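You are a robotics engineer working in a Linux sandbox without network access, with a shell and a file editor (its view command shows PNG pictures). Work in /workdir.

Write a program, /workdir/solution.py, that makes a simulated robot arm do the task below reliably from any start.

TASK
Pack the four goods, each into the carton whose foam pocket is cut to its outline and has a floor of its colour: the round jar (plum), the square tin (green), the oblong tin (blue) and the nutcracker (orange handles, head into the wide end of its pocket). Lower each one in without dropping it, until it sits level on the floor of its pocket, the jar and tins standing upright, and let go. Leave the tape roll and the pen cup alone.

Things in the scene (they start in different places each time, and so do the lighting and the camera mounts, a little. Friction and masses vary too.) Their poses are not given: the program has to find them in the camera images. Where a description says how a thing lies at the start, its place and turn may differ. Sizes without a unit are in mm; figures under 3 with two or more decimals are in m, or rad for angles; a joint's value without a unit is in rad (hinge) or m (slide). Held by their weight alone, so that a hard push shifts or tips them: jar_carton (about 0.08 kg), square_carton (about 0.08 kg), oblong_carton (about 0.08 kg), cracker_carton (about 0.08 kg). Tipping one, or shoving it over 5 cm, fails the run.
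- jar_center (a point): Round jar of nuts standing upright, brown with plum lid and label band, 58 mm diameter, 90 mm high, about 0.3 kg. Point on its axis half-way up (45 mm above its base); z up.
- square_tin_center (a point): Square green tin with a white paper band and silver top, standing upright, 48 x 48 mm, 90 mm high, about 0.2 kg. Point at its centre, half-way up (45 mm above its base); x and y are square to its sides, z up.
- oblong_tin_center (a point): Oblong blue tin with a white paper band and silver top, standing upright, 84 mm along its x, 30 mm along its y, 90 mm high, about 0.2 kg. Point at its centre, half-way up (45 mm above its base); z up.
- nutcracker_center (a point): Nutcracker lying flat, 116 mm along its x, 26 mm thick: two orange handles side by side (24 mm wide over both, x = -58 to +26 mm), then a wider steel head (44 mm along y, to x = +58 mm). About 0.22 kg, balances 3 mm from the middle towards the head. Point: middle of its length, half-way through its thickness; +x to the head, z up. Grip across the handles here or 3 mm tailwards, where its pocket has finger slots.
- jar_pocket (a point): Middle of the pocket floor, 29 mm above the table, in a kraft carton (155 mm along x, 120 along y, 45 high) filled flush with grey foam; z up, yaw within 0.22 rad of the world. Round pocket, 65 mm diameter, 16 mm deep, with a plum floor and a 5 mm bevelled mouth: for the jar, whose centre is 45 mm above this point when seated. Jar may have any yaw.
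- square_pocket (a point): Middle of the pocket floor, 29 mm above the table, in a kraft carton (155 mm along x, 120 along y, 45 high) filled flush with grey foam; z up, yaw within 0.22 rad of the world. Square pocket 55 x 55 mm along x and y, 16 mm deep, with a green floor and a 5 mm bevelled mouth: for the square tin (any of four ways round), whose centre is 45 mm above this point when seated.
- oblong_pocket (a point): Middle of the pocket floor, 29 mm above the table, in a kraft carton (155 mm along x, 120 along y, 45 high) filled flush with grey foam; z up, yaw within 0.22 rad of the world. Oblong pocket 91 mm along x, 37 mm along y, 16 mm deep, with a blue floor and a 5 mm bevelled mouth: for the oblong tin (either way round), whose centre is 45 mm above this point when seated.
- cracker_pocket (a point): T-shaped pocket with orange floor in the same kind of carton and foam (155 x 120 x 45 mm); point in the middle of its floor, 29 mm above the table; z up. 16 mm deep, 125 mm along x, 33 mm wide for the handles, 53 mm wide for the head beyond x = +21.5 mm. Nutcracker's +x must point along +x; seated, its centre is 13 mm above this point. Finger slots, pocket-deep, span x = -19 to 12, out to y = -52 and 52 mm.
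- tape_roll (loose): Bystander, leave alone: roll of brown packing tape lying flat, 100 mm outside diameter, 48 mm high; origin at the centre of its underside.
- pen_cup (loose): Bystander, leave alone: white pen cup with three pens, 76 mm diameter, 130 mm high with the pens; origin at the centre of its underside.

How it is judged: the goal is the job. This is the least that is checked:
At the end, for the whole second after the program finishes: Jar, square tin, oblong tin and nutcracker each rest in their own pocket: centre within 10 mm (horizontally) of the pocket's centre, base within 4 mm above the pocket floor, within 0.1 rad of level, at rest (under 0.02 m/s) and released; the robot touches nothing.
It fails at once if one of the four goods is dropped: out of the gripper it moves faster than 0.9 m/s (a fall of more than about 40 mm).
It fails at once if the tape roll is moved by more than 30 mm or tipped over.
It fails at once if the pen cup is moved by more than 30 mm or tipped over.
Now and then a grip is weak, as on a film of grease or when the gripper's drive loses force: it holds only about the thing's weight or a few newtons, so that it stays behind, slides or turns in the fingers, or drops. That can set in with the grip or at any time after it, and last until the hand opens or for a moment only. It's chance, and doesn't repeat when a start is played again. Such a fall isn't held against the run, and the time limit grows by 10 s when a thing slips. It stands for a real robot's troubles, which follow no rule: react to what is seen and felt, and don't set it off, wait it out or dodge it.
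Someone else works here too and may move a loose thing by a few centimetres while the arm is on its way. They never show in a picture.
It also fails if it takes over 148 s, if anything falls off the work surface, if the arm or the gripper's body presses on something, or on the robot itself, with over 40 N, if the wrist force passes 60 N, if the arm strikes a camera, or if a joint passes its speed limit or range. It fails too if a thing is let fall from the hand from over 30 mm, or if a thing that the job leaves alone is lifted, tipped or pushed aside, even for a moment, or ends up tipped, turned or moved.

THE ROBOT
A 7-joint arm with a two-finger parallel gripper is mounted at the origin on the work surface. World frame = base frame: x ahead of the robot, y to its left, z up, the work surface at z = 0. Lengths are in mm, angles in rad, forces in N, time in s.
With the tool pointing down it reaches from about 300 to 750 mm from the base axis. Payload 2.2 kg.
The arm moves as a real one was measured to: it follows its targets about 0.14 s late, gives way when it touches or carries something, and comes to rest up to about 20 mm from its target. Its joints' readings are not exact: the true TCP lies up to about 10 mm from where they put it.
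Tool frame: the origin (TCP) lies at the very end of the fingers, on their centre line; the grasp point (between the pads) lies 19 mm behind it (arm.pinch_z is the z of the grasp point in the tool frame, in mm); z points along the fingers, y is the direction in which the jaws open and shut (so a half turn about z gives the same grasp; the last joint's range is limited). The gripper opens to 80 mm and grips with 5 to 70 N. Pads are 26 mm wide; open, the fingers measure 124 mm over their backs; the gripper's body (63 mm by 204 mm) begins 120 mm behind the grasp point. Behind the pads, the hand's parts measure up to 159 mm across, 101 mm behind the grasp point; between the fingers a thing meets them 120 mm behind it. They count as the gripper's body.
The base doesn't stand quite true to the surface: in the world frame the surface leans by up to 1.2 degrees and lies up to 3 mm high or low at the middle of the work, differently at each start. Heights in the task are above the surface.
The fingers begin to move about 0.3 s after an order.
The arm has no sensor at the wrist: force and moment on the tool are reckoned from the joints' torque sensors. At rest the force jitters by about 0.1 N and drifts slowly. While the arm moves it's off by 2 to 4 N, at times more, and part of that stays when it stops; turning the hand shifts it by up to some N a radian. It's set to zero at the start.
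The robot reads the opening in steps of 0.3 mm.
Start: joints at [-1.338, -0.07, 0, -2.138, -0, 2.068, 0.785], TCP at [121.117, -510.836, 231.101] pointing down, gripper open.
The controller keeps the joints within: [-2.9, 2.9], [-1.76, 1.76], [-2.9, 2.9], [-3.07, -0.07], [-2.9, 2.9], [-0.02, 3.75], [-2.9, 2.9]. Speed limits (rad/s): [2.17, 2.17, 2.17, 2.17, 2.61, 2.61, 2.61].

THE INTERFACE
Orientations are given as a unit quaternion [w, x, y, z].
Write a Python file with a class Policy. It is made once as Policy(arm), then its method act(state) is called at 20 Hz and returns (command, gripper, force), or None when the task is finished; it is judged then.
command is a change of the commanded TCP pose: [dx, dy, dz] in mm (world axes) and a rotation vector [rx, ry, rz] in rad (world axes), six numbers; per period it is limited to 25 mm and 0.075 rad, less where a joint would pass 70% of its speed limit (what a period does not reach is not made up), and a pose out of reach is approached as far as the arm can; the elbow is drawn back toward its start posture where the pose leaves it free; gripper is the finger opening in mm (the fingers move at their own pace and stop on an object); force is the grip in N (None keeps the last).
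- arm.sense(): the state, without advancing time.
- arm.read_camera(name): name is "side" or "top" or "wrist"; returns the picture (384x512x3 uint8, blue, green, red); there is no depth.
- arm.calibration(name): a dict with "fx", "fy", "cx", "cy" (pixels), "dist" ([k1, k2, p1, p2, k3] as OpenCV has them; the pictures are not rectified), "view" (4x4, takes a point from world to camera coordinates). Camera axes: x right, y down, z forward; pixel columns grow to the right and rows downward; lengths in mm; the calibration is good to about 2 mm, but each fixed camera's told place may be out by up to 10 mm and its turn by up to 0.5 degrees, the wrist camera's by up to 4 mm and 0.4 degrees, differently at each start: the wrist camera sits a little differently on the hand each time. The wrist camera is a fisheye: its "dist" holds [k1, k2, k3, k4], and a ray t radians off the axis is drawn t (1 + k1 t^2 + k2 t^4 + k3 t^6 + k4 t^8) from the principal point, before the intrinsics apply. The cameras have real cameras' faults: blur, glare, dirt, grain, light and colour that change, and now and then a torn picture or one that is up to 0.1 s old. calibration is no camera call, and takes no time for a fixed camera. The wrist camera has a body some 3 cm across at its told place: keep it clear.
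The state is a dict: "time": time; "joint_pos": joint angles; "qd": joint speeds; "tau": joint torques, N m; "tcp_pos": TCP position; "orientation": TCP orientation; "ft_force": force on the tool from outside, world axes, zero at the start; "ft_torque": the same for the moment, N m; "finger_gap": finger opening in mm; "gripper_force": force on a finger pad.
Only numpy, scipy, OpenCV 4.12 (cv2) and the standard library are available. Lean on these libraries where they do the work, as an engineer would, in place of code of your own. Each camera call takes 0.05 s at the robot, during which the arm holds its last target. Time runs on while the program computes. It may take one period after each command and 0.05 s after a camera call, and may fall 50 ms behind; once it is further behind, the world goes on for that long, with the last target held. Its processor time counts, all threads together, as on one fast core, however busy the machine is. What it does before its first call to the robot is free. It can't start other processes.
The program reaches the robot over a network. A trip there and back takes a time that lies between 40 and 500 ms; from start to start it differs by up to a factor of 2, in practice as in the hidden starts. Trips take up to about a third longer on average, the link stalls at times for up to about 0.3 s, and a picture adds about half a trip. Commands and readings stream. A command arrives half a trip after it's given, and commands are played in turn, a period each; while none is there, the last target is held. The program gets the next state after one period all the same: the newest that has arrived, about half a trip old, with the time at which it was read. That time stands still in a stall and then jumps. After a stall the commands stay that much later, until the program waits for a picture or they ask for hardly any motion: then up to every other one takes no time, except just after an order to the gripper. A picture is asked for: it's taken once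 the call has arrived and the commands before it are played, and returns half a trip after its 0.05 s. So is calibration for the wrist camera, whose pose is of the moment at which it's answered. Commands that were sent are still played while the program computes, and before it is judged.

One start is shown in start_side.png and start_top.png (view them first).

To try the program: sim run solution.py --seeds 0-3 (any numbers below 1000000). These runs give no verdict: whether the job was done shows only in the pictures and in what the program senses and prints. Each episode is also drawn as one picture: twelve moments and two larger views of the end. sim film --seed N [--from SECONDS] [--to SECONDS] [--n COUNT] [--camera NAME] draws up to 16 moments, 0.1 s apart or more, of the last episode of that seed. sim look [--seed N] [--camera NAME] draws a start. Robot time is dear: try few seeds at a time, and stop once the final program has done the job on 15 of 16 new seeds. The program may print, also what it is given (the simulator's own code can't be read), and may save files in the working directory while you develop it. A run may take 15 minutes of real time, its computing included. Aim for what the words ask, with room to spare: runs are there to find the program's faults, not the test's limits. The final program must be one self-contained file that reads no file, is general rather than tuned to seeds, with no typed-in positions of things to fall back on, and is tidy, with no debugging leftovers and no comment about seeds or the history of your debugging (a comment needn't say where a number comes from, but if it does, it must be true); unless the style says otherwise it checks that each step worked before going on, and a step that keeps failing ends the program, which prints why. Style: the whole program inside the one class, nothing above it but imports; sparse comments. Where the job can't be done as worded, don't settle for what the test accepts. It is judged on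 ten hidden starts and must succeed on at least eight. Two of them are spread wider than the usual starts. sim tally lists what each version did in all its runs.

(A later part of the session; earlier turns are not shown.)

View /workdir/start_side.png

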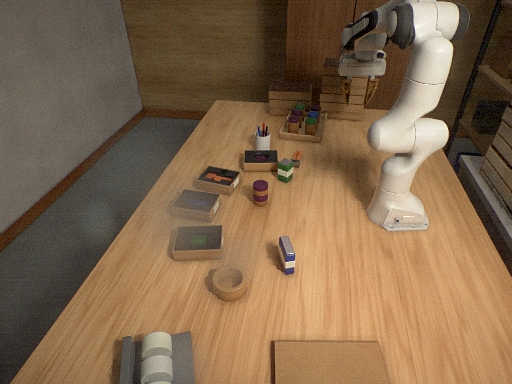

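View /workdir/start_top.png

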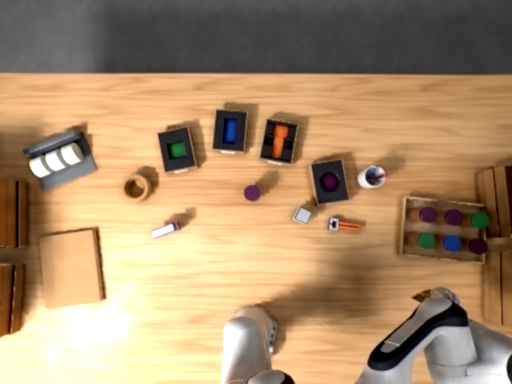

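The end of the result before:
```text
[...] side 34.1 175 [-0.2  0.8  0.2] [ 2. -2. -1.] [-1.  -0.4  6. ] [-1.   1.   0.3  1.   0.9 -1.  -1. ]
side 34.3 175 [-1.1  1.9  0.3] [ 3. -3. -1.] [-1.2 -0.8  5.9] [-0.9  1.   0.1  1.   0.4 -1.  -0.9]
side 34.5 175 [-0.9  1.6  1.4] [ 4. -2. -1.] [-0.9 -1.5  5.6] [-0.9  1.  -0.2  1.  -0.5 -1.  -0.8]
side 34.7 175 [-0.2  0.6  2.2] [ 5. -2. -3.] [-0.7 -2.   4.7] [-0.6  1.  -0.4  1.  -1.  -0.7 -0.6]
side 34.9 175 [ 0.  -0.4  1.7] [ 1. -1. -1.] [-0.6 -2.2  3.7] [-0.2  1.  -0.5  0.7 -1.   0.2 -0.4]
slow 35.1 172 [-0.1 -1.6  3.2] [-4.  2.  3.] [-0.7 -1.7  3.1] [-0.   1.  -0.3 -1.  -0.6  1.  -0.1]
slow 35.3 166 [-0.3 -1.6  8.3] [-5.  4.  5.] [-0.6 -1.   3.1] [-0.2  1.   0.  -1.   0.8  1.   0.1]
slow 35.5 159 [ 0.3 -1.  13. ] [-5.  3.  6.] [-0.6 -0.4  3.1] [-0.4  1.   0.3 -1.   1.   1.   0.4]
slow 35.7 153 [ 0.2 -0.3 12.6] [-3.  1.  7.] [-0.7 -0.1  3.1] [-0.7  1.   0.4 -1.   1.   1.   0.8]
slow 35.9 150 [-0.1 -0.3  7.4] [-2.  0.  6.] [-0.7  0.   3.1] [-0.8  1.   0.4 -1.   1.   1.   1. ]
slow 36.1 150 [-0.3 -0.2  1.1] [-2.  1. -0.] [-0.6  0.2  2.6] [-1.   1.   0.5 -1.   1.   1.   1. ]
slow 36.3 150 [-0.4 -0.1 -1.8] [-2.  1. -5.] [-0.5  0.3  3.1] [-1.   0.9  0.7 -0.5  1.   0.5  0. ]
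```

```bash
cd /workdir; cat > c.py <<'E'
import pickle,glob,cv2,numpy as np
from scipy.spatial.transform import Rotation as R
np.set_printoptions(precision=2,suppress=True,linewidth=200)
fs=sorted(glob.glob('data/p2_*'))
S=[pickle.load(open(f,'rb'))[1] for f in fs]
pts={0:dict(v=2,plum=(273,70),green=(338,50),blue=(403,110),orange=(99,175),foam=(170,120),silver=(355,140),gside=(328,142),floorplum=(168,88),wood=(250,160)),
1:dict(v=2,plum=(140,138),green=(264,30),blue=(388,72),orange=(190,15),foam=(262,55),silver=(305,137),wood=(250,160)),
2:dict(v=2,plum=(120,130),green=(338,22),blue=(420,80),orange=(235,100),foam=(335,47),silver=(175,122),wood=(250,160)),
3:dict(v=2,plum=(402,190),green=(280,15),blue=(175,42),orange=(143,152),foam=(280,35),silver=(295,155),wood=(250,120)),
4:dict(v=2,plum=(300,75),green=(220,48),blue=(86,95),orange=(232,112),foam=(220,72),silver=(383,113),wood=(290,160)),
5:dict(v=2,plum=(228,72),green=(138,48),blue=(410,90),orange=(66,185),foam=(290,45),silver=(312,133),wood=(250,160))}
for k in ('plum','green','blue','orange','foam','silver'):
  print(k)
  for i,p in pts.items():
    g=np.log(cv2.medianBlur(S[i][2][1],3)+10.)
    d=g[p[k][1],p[k][0]]-np.median(g[100:200,150:350].reshape(-1,3),0)
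    print('  ',np.array([d.mean(),d[2]-d[1],d[0]-d[1]]))
rows=[]
for i in (0,3,5):
    g=np.log(cv2.medianBlur(S[i][2][1],3)+10.); d=g-np.median(g[100:200,150:350].reshape(-1,3),0)
    rows.append(np.hstack([128+100*d.mean(2),128+200*(d[...,2]-d[...,1]),128+200*(d[...,0]-d[...,1])]))
cv2.imwrite('m.png',np.clip(np.vstack(rows),0,255).astype(np.uint8))
E
python3 c.py
```

View /workdir/m.png

```text
plum
   [-0.49  0.11  0.48]
   [-0.31  0.03  0.38]
   [-0.36  0.08  0.39]
   [-0.63  0.19  0.56]
   [-0.62  0.24  0.52]
   [-0.58  0.18  0.47]
green
   [-0.47 -0.63 -0.06]
   [-0.56 -0.74 -0.15]
   [-0.67 -0.68 -0.15]
   [-0.36 -0.6  -0.04]
   [-0.48 -0.62 -0.09]
   [-0.61 -0.73 -0.2 ]
blue
   [-0.64 -0.45  0.68]
   [-0.66 -0.61  0.78]
   [-0.8  -0.57  0.76]
   [-0.17 -0.35  0.66]
   [-0.23 -0.34  0.6 ]
   [-0.83 -0.5   0.69]
orange
   [0.1  0.2  0.03]
   [-0.21  0.33 -0.24]
   [-0.35  0.31 -0.13]
   [-0.66  0.44 -0.19]
   [-0.15  0.32 -0.12]
   [-0.04  0.26 -0.04]
foam
   [-0.49 -0.22  0.27]
   [-0.79 -0.2   0.29]
   [-0.85 -0.17  0.26]
   [-0.58 -0.16  0.31]
   [-0.8  -0.15  0.31]
   [-0.88 -0.13  0.29]
silver
   [ 0.08 -0.22  0.27]
   [ 0.25 -0.17  0.26]
   [ 0.15 -0.18  0.24]
   [ 0.   -0.23  0.26]
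   [ 0.11 -0.2   0.25]
   [ 0.07 -0.19  0.21]
```

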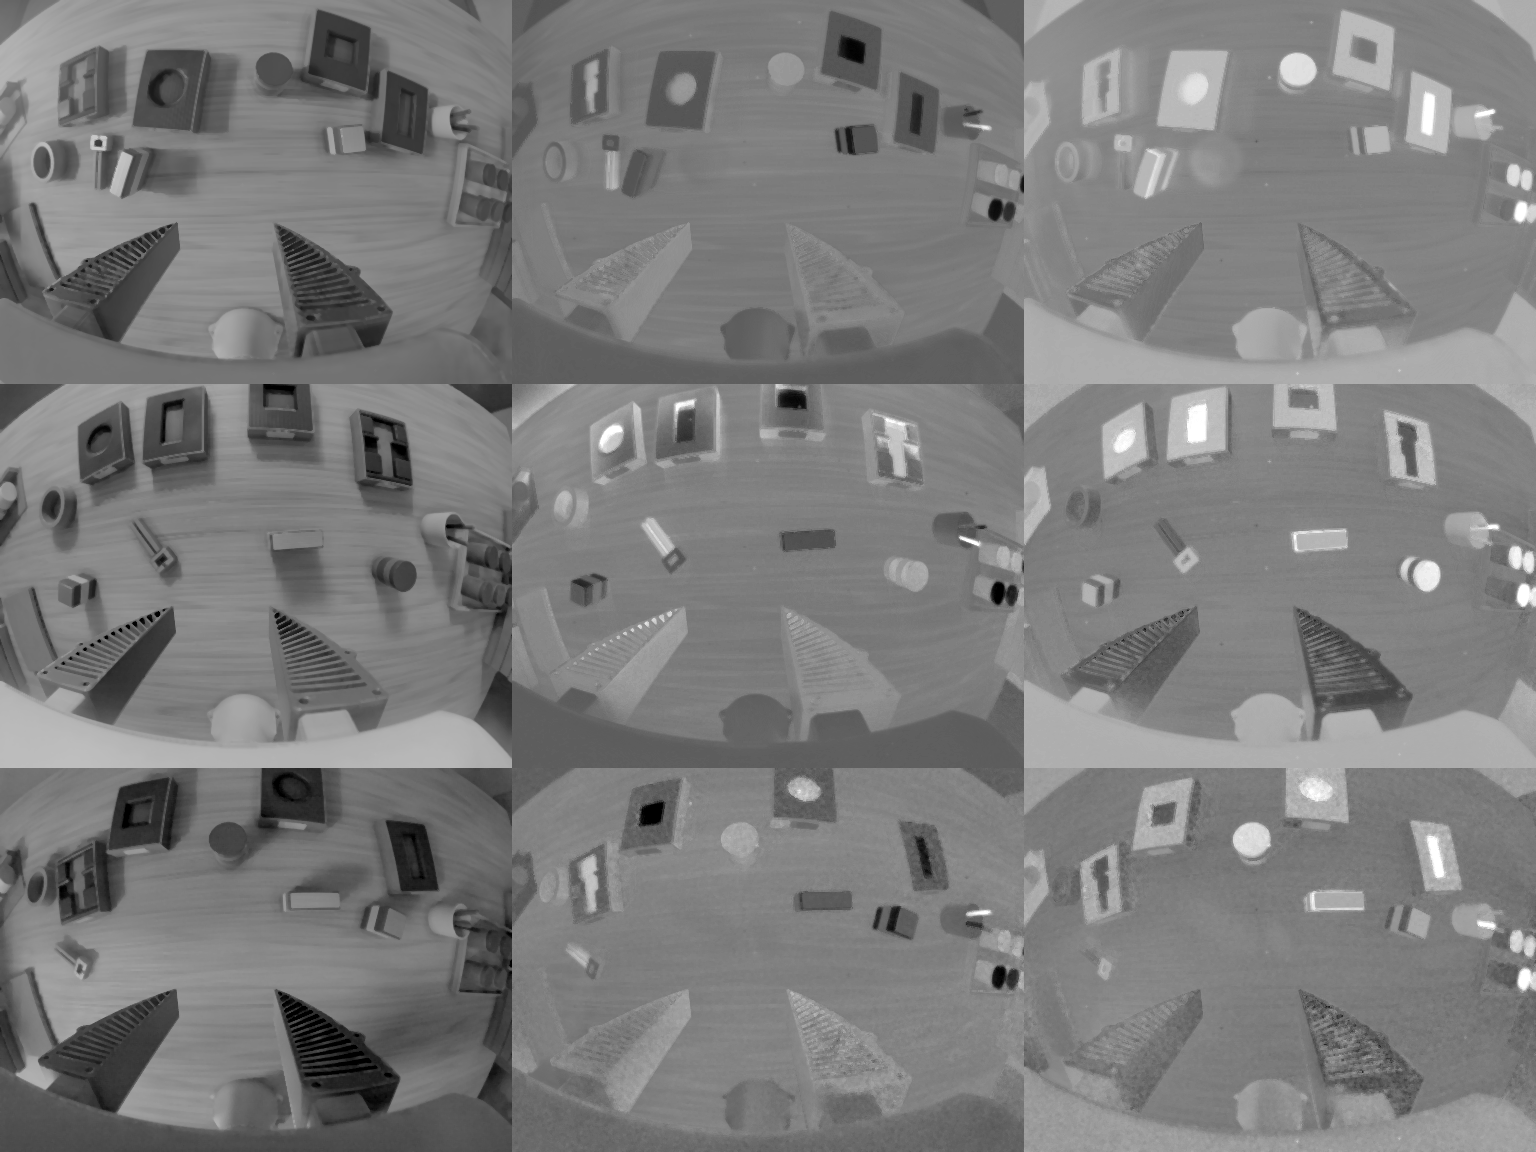

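```bash
cd /workdir; cat > vis.py <<'E'
import cv2
import numpy as np
from scipy import ndimage, optimize, sparse
from scipy.spatial.transform import Rotation


class Policy:
    GOODS = ("jar", "square", "oblong", "cracker")
    # Brightness, red/green and blue/green as log ratios to the table's wood.
    COLOUR = dict(
        kraft=(0, .04, -.02), foam=(-.75, -.18, .29), plum=(-.5, .14, .47), green=(-.5, -.6, -.08),
        blue=(-.5, -.46, .68), orange=(-.2, .32, -.14), silver=(.12, -.2, .25), paper=(0, -.13, .16),
        brown=(-.45, .14, -.08), steel=(-.15, -.2, .28), hole=(-.8, -.05, .1), tape=(.1, .03, -.05),
        shade=(-.6, .1, -.1), white=(.1, -.18, .23), pens=(-.45, -.17, .27))
    CHANNEL_WEIGHT = np.array([.4, 1, 1], np.float32)

    def build_models(self):
        def box(colour, x, y, z0, z1, at=0, curved=False):
            return (curved, np.array([at, 0, (z0 + z1) / 2]), np.array([x, y, z1 - z0]) / 2,
                    self.CHANNEL_WEIGHT * self.COLOUR[colour])

        def disc(colour, d, z0, z1):
            return box(colour, d, d, z0, z1, curved=True)

        D = self.D
        def tin(colour, x, y):
            return [box(colour, x, y, -45, 44.8), box("paper", x + .6, y + .6, D['b0'], D['b1']),
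                    box("silver", x - D['rim'], y - D['rim'], 44, 45)]

        def carton(*floor):
            return [box("kraft", 155, 120, -29, 15.9), box("foam", 155-D['wall'], 120-D['wall'], 15.8, 16), *floor]

        self.parts = {
            "jar": [disc("brown", D['jb'], -45, 44), disc("plum", D['jd'], D['j2'], 45), disc("plum", D['jb']+.6, D['j0'], D['j1'])],
            "square": tin("green", 48, 48),
            "oblong": tin("blue", 84, 30),
            "cracker": [box("orange", 84, D['hw'], -D['hh'], D['hh'], at=-16), box("steel", 32, 44, -13, 13, at=42),
                        box("hole", 14, 24, 12.9, 13.1, at=42)],
            "jar carton": carton(disc("plum", 62, 16, 16.1)),
            "square carton": carton(box("green", 52, 52, 16, 16.1)),
            "oblong carton": carton(box("blue", 86, 34, 16, 16.1)),
            "cracker carton": carton(box("orange", 118, 30, 16, 16.1), box("orange", 38, 50, 16, 16.1, at=40)),
            "tape": [disc("shade", 99, 0, 47), disc("tape", 100, 47, 48), disc("shade", 77, 48, 48.1)],
            "cup": [disc("white", 76, 0, D['cup']), disc("pens", 68, D['cup'], D['cup']+.1)]}

    D = dict(b0=-18, b1=14, rim=4, wall=6, jb=56, jd=58, j0=-22, j1=10, j2=31, hw=24, hh=11, cup=95)

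    @staticmethod
    def frame(position=(0, 0, 0), yaw=0., pitch=0., roll=0.):
        pose = np.eye(4)
        pose[:3, :3] = Rotation.from_euler("ZYX", [yaw, pitch, roll]).as_matrix()
        pose[:3, 3] = position
        return pose

    @staticmethod
    def apply(pose, points):
        return points @ pose[:3, :3].T + pose[:3, 3]

    def project(self, points):
        flat = points.reshape(-1, 1, 3)
        pixels = cv2.fisheye.distortPoints(flat[..., :2] / np.maximum(flat[..., 2:], 1), self.lens, self.dist)
        return pixels.reshape(*points.shape[:-1], 2).astype(np.float32)

    def make_view(self, picture, tool, gap):
        clear = self.above_hand.copy()
        for side in (-1, 1):
            finger = [(x, side * (gap / 2 + y), -z) for x in (-15, 15) for z in range(-2, 125, 9)
                      for y in (-1.5, min(5 + .4 * z, 27))]
            outline = self.project(self.apply(self.mount, np.array(finger)))
            cv2.fillConvexPoly(clear, cv2.convexHull(outline.round().astype(np.int32)), 0)
        despeckled = cv2.medianBlur(picture, 3)
        picture = np.where(cv2.absdiff(picture, despeckled) > 45, despeckled, picture)
        colour = cv2.transform(np.log(picture + np.float32(10)), np.array([[1, 1, 1], [0, -3, 3], [3, -3, 0]]) / 3)
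        colour *= self.CHANNEL_WEIGHT
        small, usable = colour[4::8, 4::8], clear[4::8, 4::8] > 0
        warmth = small[..., 1] - small[..., 2]
        wood = np.median(small[usable & (warmth >= np.quantile(warmth[usable], .4))], axis=0)
        for _ in range(3):
            like = (usable & (np.linalg.norm(small - wood, axis=2) < .13)).astype(np.float32)
            share = cv2.GaussianBlur(like, (0, 0), 5)[..., None]
            wood = (cv2.GaussianBlur(small * like[..., None], (0, 0), 5) + .01 * wood) / (share + .01)
        colour -= cv2.resize(wood, colour.shape[1::-1])
        camera = self.mount @ np.linalg.inv(tool)
        return dict(colour=np.dstack([colour, clear.astype(np.float32)]), camera=camera,
                    eye=np.linalg.inv(camera)[:3, 3], tool=tool, picture=picture)

    def cast(self, scene, eye, rays):
        """Distance to and colour of the first thing that each unit ray meets."""
        depth, colour = np.full(len(rays), np.inf), np.zeros((len(rays), 3), np.float32)
        for name, pose in scene.items():
            towards = pose[:3, 3] - eye
            near = np.flatnonzero(towards @ towards - (rays @ towards) ** 2 < 105 ** 2)
            if not len(near):
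                continue
            d = (rays[near] @ pose[:3, :3]).T + 1e-9
            for curved, centre, half, paint in self.parts[name]:
                o = -towards @ pose[:3, :3] - centre
                middle, spread = -o[:, None] / d, half[:, None] / np.abs(d)
                if curved:
                    flat = d[0] ** 2 + d[1] ** 2
                    middle[:2] = -(o[:2] @ d[:2]) / flat
                    square = middle[0] ** 2 - (o[:2] @ o[:2] - half[0] ** 2) / flat
                    spread[:2] = np.sign(square) * np.sqrt(np.abs(square))
                enter, leave = (middle - spread).max(0), (middle + spread).min(0)
                hit = (enter < leave) & (enter > 0) & (enter < depth[near])
                depth[near[hit]], colour[near[hit]] = enter[hit], paint
        return depth, colour

    def edges(self, parts, eye=None, pitch=4.):
        """Points on the parts' edges, and the tangents there."""
        points, tangents = [], []

        def line(a, b):
            n = int(np.linalg.norm(b - a) / pitch)
            if n:
                points.append(np.linspace(a, b, 2 * n + 1)[1::2])
                tangents.append(np.tile(b - a, (n, 1)))

        for curved, centre, half, _ in parts:
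            up = half * (0, 0, 1)
            levels = (1,) if half[2] < 1 else (-1, 1)
            if curved:
                a = np.linspace(0, 2 * np.pi, int(2 * np.pi * half[0] / pitch), endpoint=False)
                ring = np.c_[np.cos(a), np.sin(a), 0 * a]
                points += [centre + half[0] * ring + z * up for z in levels]
                tangents += [np.cross(ring, (0, 0, 1))] * len(levels)
                off = np.zeros(3) if eye is None else eye - centre
                if np.hypot(*off[:2]) > half[0]:
                    for side in (-1, 1):
                        a = np.arctan2(off[1], off[0]) + side * np.arccos(half[0] / np.hypot(*off[:2]))
                        foot = centre + half * (np.cos(a), np.sin(a), 0)
                        line(foot - up, foot + up)
            else:
                corners = centre + half * [(1, 1, 0), (-1, 1, 0), (-1, -1, 0), (1, -1, 0)]
                for a, b in zip(corners, np.roll(corners, 1, axis=0)):
                    line(a - up, a + up)
                    for z in levels:
                        line(a + z * up, b + z * up)
        return np.vstack(points), np.vstack(tangents)

    def probes(self, name, pose, view, scene):
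        """The visible colour edges of a thing, each with the colours expected across it."""
        eye = view["eye"]
        parts = self.parts[name][1:2] if "carton" in name else self.parts[name]
        local, tangent = self.edges(parts, self.apply(np.linalg.inv(pose), eye))
        rays = self.apply(pose, local) - eye
        reach = np.linalg.norm(rays, axis=1)
        rays /= reach[:, None]
        scene = {**scene, name: pose}
        normal = np.cross(rays, tangent @ pose[:3, :3].T)
        length = np.linalg.norm(normal, axis=1)
        seen = (self.cast(scene, eye, rays)[0] > reach - 2) & (length > .25 * np.linalg.norm(tangent, axis=1))
        local, rays, normal = local[seen], rays[seen], normal[seen] / length[seen, None]
        fan = rays[:, None] + normal[:, None] * (np.arange(-13.5, 14) / 4 / self.lens[0, 0])[:, None]
        expected = self.cast(scene, eye, fan.reshape(-1, 3))[1].reshape(-1, 28, 3)
        sharp = np.linalg.norm(expected[:, 11] - expected[:, 16], axis=1) > .15
        expected = ndimage.gaussian_filter1d(expected[sharp], 3, axis=1, mode="nearest")
        expected = (expected[:, 1:-1:2] + expected[:, 2::2]) / 2
        return local[sharp], normal[sharp], expected - expected.mean(1, keepdims=True)

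    def match(self, pose, view, probes, span):
        """How many pixels each edge lies from where it is expected, and how like it is."""
        local, normal, expected = probes
        points = self.apply(pose, local)
        scale = np.linalg.norm(points - view["eye"], axis=1) / self.lens[0, 0]
        steps = np.arange(-2 * span - 6, 2 * span + 7) / 2
        pixels = self.project(self.apply(view["camera"], points[:, None] + (normal * scale[:, None])[:, None] * steps[:, None]))
        seen = cv2.remap(view["colour"], pixels, None, cv2.INTER_LINEAR)
        windows = np.lib.stride_tricks.sliding_window_view(seen[..., :3], 13, axis=1)
        mean = ndimage.uniform_filter1d(seen, 13, axis=1)[:, 6:-6]
        power = ndimage.uniform_filter1d((seen[..., :3] ** 2).sum(2), 13, axis=1)[:, 6:-6]
        variance = 13 * (power - (mean[..., :3] ** 2).sum(2))
        wanted = (expected ** 2).sum((1, 2))[:, None]
        likeness = np.einsum("nsck,nkc->ns", windows, expected) / np.sqrt(wanted * (variance + .12 * wanted))
        likeness *= mean[..., 3] > .99
        best = 1 + (likeness - .15 * (steps[6:-6] / span) ** 2)[:, 1:-1].argmax(1)
        a, b, c = (likeness[np.arange(len(best)), best + k] for k in (-1, 0, 1))
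        shift = steps[6 + best] + np.clip((c - a) / np.maximum(4 * (2 * b - a - c), 1e-6), -.25, .25)
        rows = np.c_[normal, np.cross(points - pose[:3, 3], normal)] / scale[:, None]
        return np.c_[rows, shift, b][mean[:, 2 * span, 3] > .99]

    def fit(self, name, guess, views, scene, slack, spans=(7, 4, 2, 2)):
        """Refine a pose on the thing's edges. Returns it with the share of edges that agree."""
        pose, firm = guess.copy(), np.diag(1 / np.square(slack, dtype=float))
        for k, span in enumerate(spans):
            if k % 2 == 0:
                probes = [(view, self.probes(name, pose, view, scene)) for view in views]
            found = np.vstack([np.zeros((0, 8))] + [self.match(pose, v, p, span) for v, p in probes if len(p[0])])
            if len(found) < 15:
                return guess, 0.
            rows, shift, likeness = found[:, :6], found[:, 6], np.maximum(found[:, 7], 0)
            drift, step = self.difference(pose, guess), np.zeros(6)
            for tolerance in np.geomspace(span, .25 * span, 5):
                weighted = rows.T * (likeness ** 3 / (1 + ((shift - rows @ step) / tolerance) ** 2) ** 2)
                step = np.linalg.solve(weighted @ rows + firm, weighted @ shift - firm @ drift)
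            pose = self.shifted(pose, step)
        return pose, float(np.mean(likeness * np.exp(-((shift - rows @ step) / 1.5) ** 2)))

    @staticmethod
    def difference(a, b):
        return np.r_[a[:3, 3] - b[:3, 3], Rotation.from_matrix(a[:3, :3] @ b[:3, :3].T).as_rotvec()]

    @staticmethod
    def shifted(pose, step):
        pose = pose.copy()
        pose[:3, 3] += step[:3]
        pose[:3, :3] = Rotation.from_rotvec(step[3:]).as_matrix() @ pose[:3, :3]
        return pose

    def top(self, name, pose):
        return self.apply(pose, self.outline[name])[:, 2].max()

    def search(self, name, poses, views, scene, corner, size, count):
        """Slide pictures of the thing in the given poses over a patch of the table; return the best places."""
        cell, height = 3., self.top(name, poses[0])
        radius = int((np.linalg.norm(self.apply(poses[0], self.outline[name])[:, :2] - poses[0][:2, 3], axis=1).max() + 12) / cell)
        shape = tuple(int(s / cell) + 2 * radius + 1 for s in size)
        origin = np.r_[np.asarray(corner) - radius * cell, height]
        x, y = np.meshgrid(*(o + cell * np.arange(n) for o, n in zip(origin, shape)))
        total = 0
        for view in views:
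            plane = np.c_[view["camera"][:3, :2] * cell, self.apply(view["camera"], origin)]
            maps = cv2.fisheye.initUndistortRectifyMap(
                self.lens, self.dist, np.linalg.inv(plane), np.eye(3), shape, cv2.CV_32FC1)
            patch = cv2.remap(view["colour"], *maps, cv2.INTER_LINEAR)
            slant = ((x - view["eye"][0]) ** 2 + (y - view["eye"][1]) ** 2) / (view["eye"][2] - height) ** 2
            total = total + np.dstack([patch[..., :3], 0 * x + 1]) * (patch[..., 3] / (1 + slant) ** 4)[..., None]
        valid = total[..., 3] > 1e-3
        image = (total[..., :3] / np.maximum(total[..., 3:], 1e-3) * valid[..., None]).astype(np.float32)
        power = np.dstack([(image ** 2).sum(2), valid]).astype(np.float32)
        u, v = np.meshgrid(*[cell * np.arange(-radius, radius + 1)] * 2)
        scores = []
        for pose in poses:
            eye = views[0]["eye"] if len(views) == 1 else pose[:3, 3] + (0, 0, 5000)
            rays = np.c_[u.ravel() + pose[0, 3], v.ravel() + pose[1, 3], np.full(u.size, height)] - eye
            depth, colour = self.cast({name: pose}, eye, rays / np.linalg.norm(rays, axis=1, keepdims=True))
            inside = np.isfinite(depth).reshape(u.shape).astype(np.float32)
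            weight = (inside + cv2.dilate(inside, np.ones((7, 7)))) / 2
            colour = cv2.GaussianBlur(colour.reshape(*u.shape, 3), (0, 0), .7)
            own = np.dstack([weight, weight * (colour ** 2).sum(2)])
            scores.append(2 * cv2.matchTemplate(image, colour * weight[..., None], cv2.TM_CCORR)
                          / (cv2.matchTemplate(power, own, cv2.TM_CCORR) + .1 * own[..., 1].sum()))
        score, which = np.max(scores, axis=0), np.argmax(scores, axis=0)
        self.dbg = image, score.copy()
        found = []
        for _ in range(count):
            _, peak, _, (i, j) = cv2.minMaxLoc(score)
            pose = poses[which[j, i]].copy()
            pose[:2, 3] = np.add(corner, (i * cell, j * cell))
            found.append((pose, peak))
            cv2.circle(score, (i, j), 10, -1., -1)
        return found
E
cat > tv.py <<'E'
import pickle,glob,cv2,numpy as np,time,sys
from vis import *
np.set_printoptions(precision=2,suppress=True,linewidth=200)
cv2.setNumThreads(1)
def mk(c):
    p=Policy(); p.build_models(); p.lens=np.array([[c['fx'],0,c['cx']],[0,c['fy'],c['cy']],[0,0,1]]);p.dist=c['dist'];p.mount=c['mount'].copy()
    px=np.dstack(np.meshgrid(np.arange(512.),np.arange(384.)))
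    r=cv2.fisheye.undistortPoints(px.reshape(-1,1,2),p.lens,p.dist).reshape(384,512,2)
    r=np.dstack([r,np.ones((384,512))])@p.mount[:3,:3]
    p.above_hand=((r[...,0]>-1.05*r[...,2])&(r[...,2]>0)).astype(np.uint8)
    p.outline={n:p.edges(q)[0] for n,q in p.parts.items()}
    return p
def tool(st):
    q=st['orientation'];T=np.eye(4);T[:3,:3]=Rotation.from_quat([*q[1:],q[0]]).as_matrix();T[:3,3]=st['tcp_pos'];return T
def draw(p,v,scene,s=2):
    im=cv2.resize(v['picture'],None,fx=s,fy=s,interpolation=cv2.INTER_CUBIC)
    for n,T in scene.items():
        l=p.probes(n,T,v,scene)[0]
        if len(l):
          for u in p.project(p.apply(v['camera']@T,l)): cv2.circle(im,(int((u[0]+.5)*s),int((u[1]+.5)*s)),0,(0,255,255),-1)
    return im
if __name__=='__main__':
  out=[];res=[]
  for f in sorted(glob.glob('data/p[23]_*')):
    shots=pickle.load(open(f,'rb'))[1]; p=mk(shots[0][2]); t=time.process_time()
    V=[p.make_view(s[1],tool(s[3]),s[3]['finger_gap']) for s in shots[1:4]]
    print(f,time.process_time()-t); scene={}
    for n in ['jar carton','square carton','oblong carton','cracker carton','cup','tape','jar','cracker','oblong','square']:
        yaws=np.arange(-.3,.31,.15) if 'carton' in n else dict(square=np.arange(6)*np.pi/12,oblong=np.arange(12)*np.pi/12,cracker=np.arange(24)*np.pi/12).get(n,[0])
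        z=-p.outline[n][:,2].min(); t=time.process_time()
        c=p.search(n,[p.frame((0,0,z),y) for y in yaws],V,scene,(220,-560),(560,1120),3); t1=time.process_time()
        r=[p.fit(n,T,V,scene,(30,30,5,.01,.01,.3)) for T,s in c]
        print(' %-15s'%n,' | '.join('%.2f %.2f %s'%(a[1],b[1],b[0][:3,3].round(0)) for a,b in zip(c,r)),'%.2f %.2f'%(t1-t,time.process_time()-t1))
        scene[n]=r[int(np.argmax([a[1]*b[1] for a,b in zip(c,r)]))][0]
    out.append(draw(p,V[1],scene)[:450]); res.append((f,scene))
  pickle.dump(res,open('res.pkl','wb'))
  cv2.imwrite('m.png',np.vstack([np.hstack(out[i:i+2]) for i in (0,2,4)]))
E
OMP_NUM_THREADS=1 python3 tv.py
```

View /workdir/m.png

```text
data/p2_215192700.pkl 0.03850006799999994
 jar carton      0.92 0.72 [553. 126.  32.] | 0.83 0.81 [ 521. -336.   22.] | 0.78 0.72 [553. 126.  32.] 0.24 0.12
 square carton   0.92 0.81 [ 634. -193.   27.] | 0.78 0.44 [ 611. -189.   27.] | 0.78 0.80 [ 521. -336.   22.] 0.24 0.13
 oblong carton   0.93 0.80 [ 521. -336.   22.] | 0.84 0.55 [ 501. -333.   22.] | 0.81 0.72 [553. 126.  32.] 0.24 0.14
 cracker carton  0.87 0.63 [603. 348.  35.] | 0.72 0.42 [579. 346.  35.] | 0.67 0.63 [603. 348.  35.] 0.23 0.12
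 cup             0.82 0.17 [568. 503.  -4.] | 0.80 0.13 [631. 553.  -0.] | 0.79 0.17 [563. 509.  -3.] 0.06 0.14
 tape            0.73 0.63 [447. 472.   3.] | 0.68 0.18 [434. 393.  -5.] | 0.56 0.15 [311. 553.  -1.] 0.07 0.19
 jar             0.93 0.67 [562. -59.  43.] | 0.78 0.12 [539. 133.  46.] | 0.77 0.14 [541. 111.  44.] 0.06 0.17
 cracker         0.77 0.47 [427. 300.  15.] | 0.72 0.00 [646. 352.  13.] | 0.68 0.44 [581. 349.  14.] 0.70 0.11
 oblong          0.88 0.53 [403. 200.  45.] | 0.76 0.16 [564. 547.  45.] | 0.73 0.17 [574. 533.  45.] 0.33 0.19
 square          0.85 0.65 [ 453. -188.   40.] | 0.72 0.19 [417. 192.  42.] | 0.71 0.20 [395. 209.  44.] 0.15 0.18
data/p2_215193013.pkl 0.03280181800000026
 jar carton      0.90 0.75 [630. 286.  25.] | 0.78 0.79 [ 604. -297.   26.] | 0.75 0.50 [623. 287.  25.] 0.23 0.12
 square carton   0.92 0.78 [667. -53.  22.] | 0.76 0.79 [ 604. -297.   26.] | 0.75 0.41 [645. -50.  22.] 0.23 0.10
 oblong carton   0.93 0.79 [ 604. -297.   26.] | 0.83 0.45 [ 575. -297.   26.] | 0.80 0.44 [ 630. -296.   26.] 0.23 0.12
 cracker carton  0.85 0.73 [685. 106.  23.] | 0.72 0.49 [682.  28.  18.] | 0.68 0.38 [663. 107.  23.] 0.24 0.14
 cup             0.76 0.20 [536. 544.  -1.] | 0.74 0.22 [555. 503.  -1.] | 0.70 0.20 [566. 497.  -3.] 0.06 0.14
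 tape            0.82 0.67 [554. 448.  -6.] | 0.69 0.19 [529. 376. -10.] | 0.62 0.15 [311. 550.  -1.] 0.07 0.17
 jar             0.93 0.61 [462. 165.  42.] | 0.79 0.06 [579. 273.  44.] | 0.72 0.24 [611. 255.  37.] 0.04 0.13
 cracker         0.81 0.69 [332. 351.  11.] | 0.67 0.47 [663. 115.  14.] | 0.66 0.00 [724.  94.  13.] 0.70 0.12
 oblong          0.84 0.59 [ 454. -112.   41.] | 0.73 0.14 [558. 522.  45.] | 0.70 0.14 [554. 542.  44.] 0.35 0.17
 square          0.85 0.65 [ 392. -265.   40.] | 0.80 0.16 [ 465. -103.   39.] | 0.77 0.18 [ 437. -109.   39.] 0.20 0.21
data/p2_215193071.pkl 0.024518548000001417
 jar carton      0.90 0.80 [716.  29.  33.] | 0.78 0.78 [ 607. -383.   23.] | 0.76 0.46 [684.  27.  32.] 0.19 0.09
 square carton   0.92 0.75 [ 692. -191.   30.] | 0.76 0.45 [ 667. -188.   30.] | 0.76 0.78 [ 607. -383.   23.] 0.21 0.10
 oblong carton   0.93 0.78 [ 607. -383.   23.] | 0.83 0.77 [ 607. -383.   23.] | 0.80 0.45 [ 633. -383.   23.] 0.17 0.11
 cracker carton  0.83 0.74 [605. 286.  33.] | 0.69 0.74 [605. 286.  33.] | 0.65 0.74 [605. 286.  33.] 0.26 0.14
 cup             0.76 0.21 [546. 548.  -1.] | 0.75 0.25 [ 469. -176.  -11.] | 0.74 0.20 [561. 518.  -1.] 0.07 0.14
 tape            0.80 0.70 [472. 447.  -1.] | 0.73 0.20 [458. 375. -12.] | 0.66 0.20 [495.   2.   6.] 0.06 0.18
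 jar             0.92 0.55 [478. 199.  45.] | 0.78 0.21 [695.  24.  44.] | 0.73 0.21 [683.  48.  44.] 0.06 0.17
 cracker         0.82 0.61 [508. -14.   7.] | 0.63 0.00 [652. 289.  13.] | 0.61 0.31 [585. 282.  13.] 0.69 0.07
 oblong          0.83 0.59 [ 474. -167.   40.] | 0.73 0.16 [554. 574.  46.] | 0.71 0.13 [ 452. -125.   44.] 0.30 0.23
 square          0.82 0.59 [483.  98.  43.] | 0.77 0.13 [ 477. -169.   44.] | 0.77 0.10 [ 465. -156.   45.] 0.19 0.20
data/p2_215193323.pkl 0.02553567400000034
 jar carton      0.80 0.65 [660. 292.  30.] | 0.77 0.66 [660. 122.  28.] | 0.71 0.37 [629. 121.  28.] 0.26 0.13
 square carton   0.78 0.64 [704. -80.  27.] | 0.66 0.40 [677. -80.  27.] | 0.64 0.66 [660. 122.  28.] 0.24 0.11
 oblong carton   0.81 0.66 [660. 122.  28.] | 0.77 0.37 [620. 121.  28.] | 0.67 0.39 [688. 123.  27.] 0.21 0.10
 cracker carton  0.80 0.66 [ 622. -294.   26.] | 0.69 0.41 [ 602. -294.   25.] | 0.61 0.34 [ 566. -294.   26.] 0.19 0.09
 cup             0.82 0.14 [553. 507.  -2.] | 0.79 0.21 [537. 549.  -0.] | 0.75 0.16 [582. 551.   1.] 0.05 0.12
 tape            0.85 0.60 [535. 432.  -2.] | 0.65 0.14 [461. 392.  -4.] | 0.64 0.18 [474. 373.  -2.] 0.05 0.16
 jar             0.94 0.79 [ 366. -301.   42.] | 0.79 0.21 [637. 286.  41.] | 0.75 0.29 [640. 261.  38.] 0.05 0.12
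 cracker         0.83 0.74 [422. 173.  12.] | 0.67 0.33 [ 598. -293.   13.] | 0.63 0.40 [448. 192.  12.] 0.54 0.10
 oblong          0.84 0.65 [422. -96.  41.] | 0.75 0.16 [556. 546.  46.] | 0.74 0.13 [606. 576.  46.] 0.25 0.17
 square          0.85 0.54 [339. 360.  44.] | 0.73 0.25 [ 416. -108.   41.] | 0.72 0.26 [412. -80.  45.] 0.14 0.15
data/p2_215201998.pkl 0.023106907999999038
 jar carton      0.90 0.77 [ 557. -384.   14.] | 0.81 0.74 [577. 324.  30.] | 0.75 0.77 [ 557. -384.   14.] 0.19 0.09
 square carton   0.90 0.81 [631.  31.  24.] | 0.74 0.74 [577. 324.  30.] | 0.73 0.44 [589.  39.  24.] 0.20 0.12
 oblong carton   0.89 0.74 [577. 324.  30.] | 0.79 0.46 [551. 327.  30.] | 0.76 0.41 [604. 321.  30.] 0.24 0.13
 cracker carton  0.84 0.76 [ 708. -156.   20.] | 0.67 0.41 [ 651. -165.   19.] | 0.64 0.76 [ 708. -156.   20.] 0.20 0.14
 cup             0.80 0.21 [556. 536.  -1.] | 0.76 0.23 [552. 549.  -3.] | 0.72 0.19 [574. 521.  -2.] 0.06 0.10
 tape            0.81 0.60 [472. 482.  -2.] | 0.70 0.17 [423. 414.  -6.] | 0.59 0.18 [460. 409.  -1.] 0.05 0.15
 jar             0.91 0.62 [ 559. -101.   34.] | 0.79 0.08 [ 519. -358.   43.] | 0.70 0.17 [ 545. -349.   43.] 0.06 0.19
 cracker         0.80 0.61 [477.  19.   4.] | 0.68 0.46 [511.  17.   5.] | 0.61 0.28 [ 736. -168.   13.] 0.58 0.11
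 oblong          0.80 0.25 [ 630. -480.   46.] | 0.74 0.56 [530. 192.  40.] | 0.72 0.19 [ 631. -473.   45.] 0.30 0.23
 square          0.80 0.64 [ 509. -255.   30.] | 0.80 0.19 [ 638. -503.   47.] | 0.79 0.17 [ 607. -418.   45.] 0.16 0.15
data/p2_215202290.pkl 0.023158598999998503
 jar carton      0.91 0.81 [ 687. -101.   31.] | 0.81 0.81 [ 579. -358.   28.] | 0.76 0.80 [ 686. -101.   31.] 0.19 0.09
 square carton   0.91 0.80 [656. 193.  34.] | 0.77 0.81 [ 579. -358.   28.] | 0.72 0.80 [656. 193.  34.] 0.19 0.08
 oblong carton   0.93 0.81 [ 579. -358.   28.] | 0.82 0.43 [ 550. -363.   28.] | 0.81 0.47 [ 604. -354.   28.] 0.18 0.08
 cracker carton  0.87 0.69 [534. 343.  34.] | 0.67 0.69 [534. 343.  34.] | 0.66 0.69 [534. 343.  34.] 0.21 0.12
 cup             0.82 0.18 [546. 548.   1.] | 0.82 0.21 [564. 520.   1.] | 0.75 0.18 [573. 522.  -2.] 0.06 0.13
 tape            0.84 0.62 [557. 493.   6.] | 0.60 0.30 [542. 451.   0.] | 0.59 0.12 [226. 556.  -2.] 0.06 0.18
 jar             0.94 0.66 [557.  12.  48.] | 0.80 0.23 [669. -96.  39.] | 0.74 0.16 [ 646. -120.   43.] 0.05 0.12
 cracker         0.78 0.57 [372. 398.  18.] | 0.67 0.00 [580. 346.  13.] | 0.63 0.37 [512. 343.  13.] 0.62 0.11
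 oblong          0.87 0.60 [ 460. -121.   44.] | 0.78 0.19 [557. 551.  46.] | 0.74 0.59 [ 460. -122.   44.] 0.33 0.19
 square          0.89 0.61 [ 432. -270.   45.] | 0.80 0.14 [ 453. -138.   44.] | 0.77 0.14 [ 451. -103.   43.] 0.19 0.19
data/p3_215340940.pkl 0.02575909999999837
 jar carton      0.93 0.79 [ 537. -125.   27.] | 0.82 0.77 [ 628. -344.   27.] | 0.76 0.36 [ 498. -130.   26.] 0.20 0.08
 square carton   0.92 0.81 [619.  94.  27.] | 0.78 0.77 [ 628. -344.   27.] | 0.73 0.81 [619.  94.  27.] 0.19 0.12
 oblong carton   0.93 0.77 [ 628. -344.   27.] | 0.83 0.42 [ 596. -341.   27.] | 0.80 0.44 [ 652. -347.   27.] 0.18 0.08
 cracker carton  0.87 0.69 [605. 330.  26.] | 0.68 0.33 [570. 331.  26.] | 0.67 0.69 [605. 330.  26.] 0.18 0.09
 cup             0.76 0.17 [ 645. -304.  -14.] | 0.75 0.17 [ 632. -359.    1.] | 0.74 0.28 [ 642. -330.   -5.] 0.05 0.11
 tape            0.76 0.67 [493. 470.  -5.] | 0.57 0.17 [491. 403.  -2.] | 0.53 0.20 [567. 225.  -1.] 0.05 0.15
 jar             0.93 0.70 [471.  80.  41.] | 0.82 0.22 [ 535. -112.   35.] | 0.75 0.17 [ 529. -140.   44.] 0.04 0.13
 cracker         0.89 0.68 [ 501. -318.   10.] | 0.65 0.00 [643. 322.  13.] | 0.64 0.37 [ 502. -350.   11.] 0.59 0.12
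 oblong          0.84 0.50 [ 388. -197.   43.] | 0.75 0.29 [ 381. -183.   42.] | 0.64 0.32 [ 620. -308.   32.] 0.25 0.17
 square          0.82 0.47 [350. 363.  44.] | 0.81 0.15 [ 392. -180.   41.] | 0.78 0.19 [ 396. -204.   44.] 0.14 0.20
```

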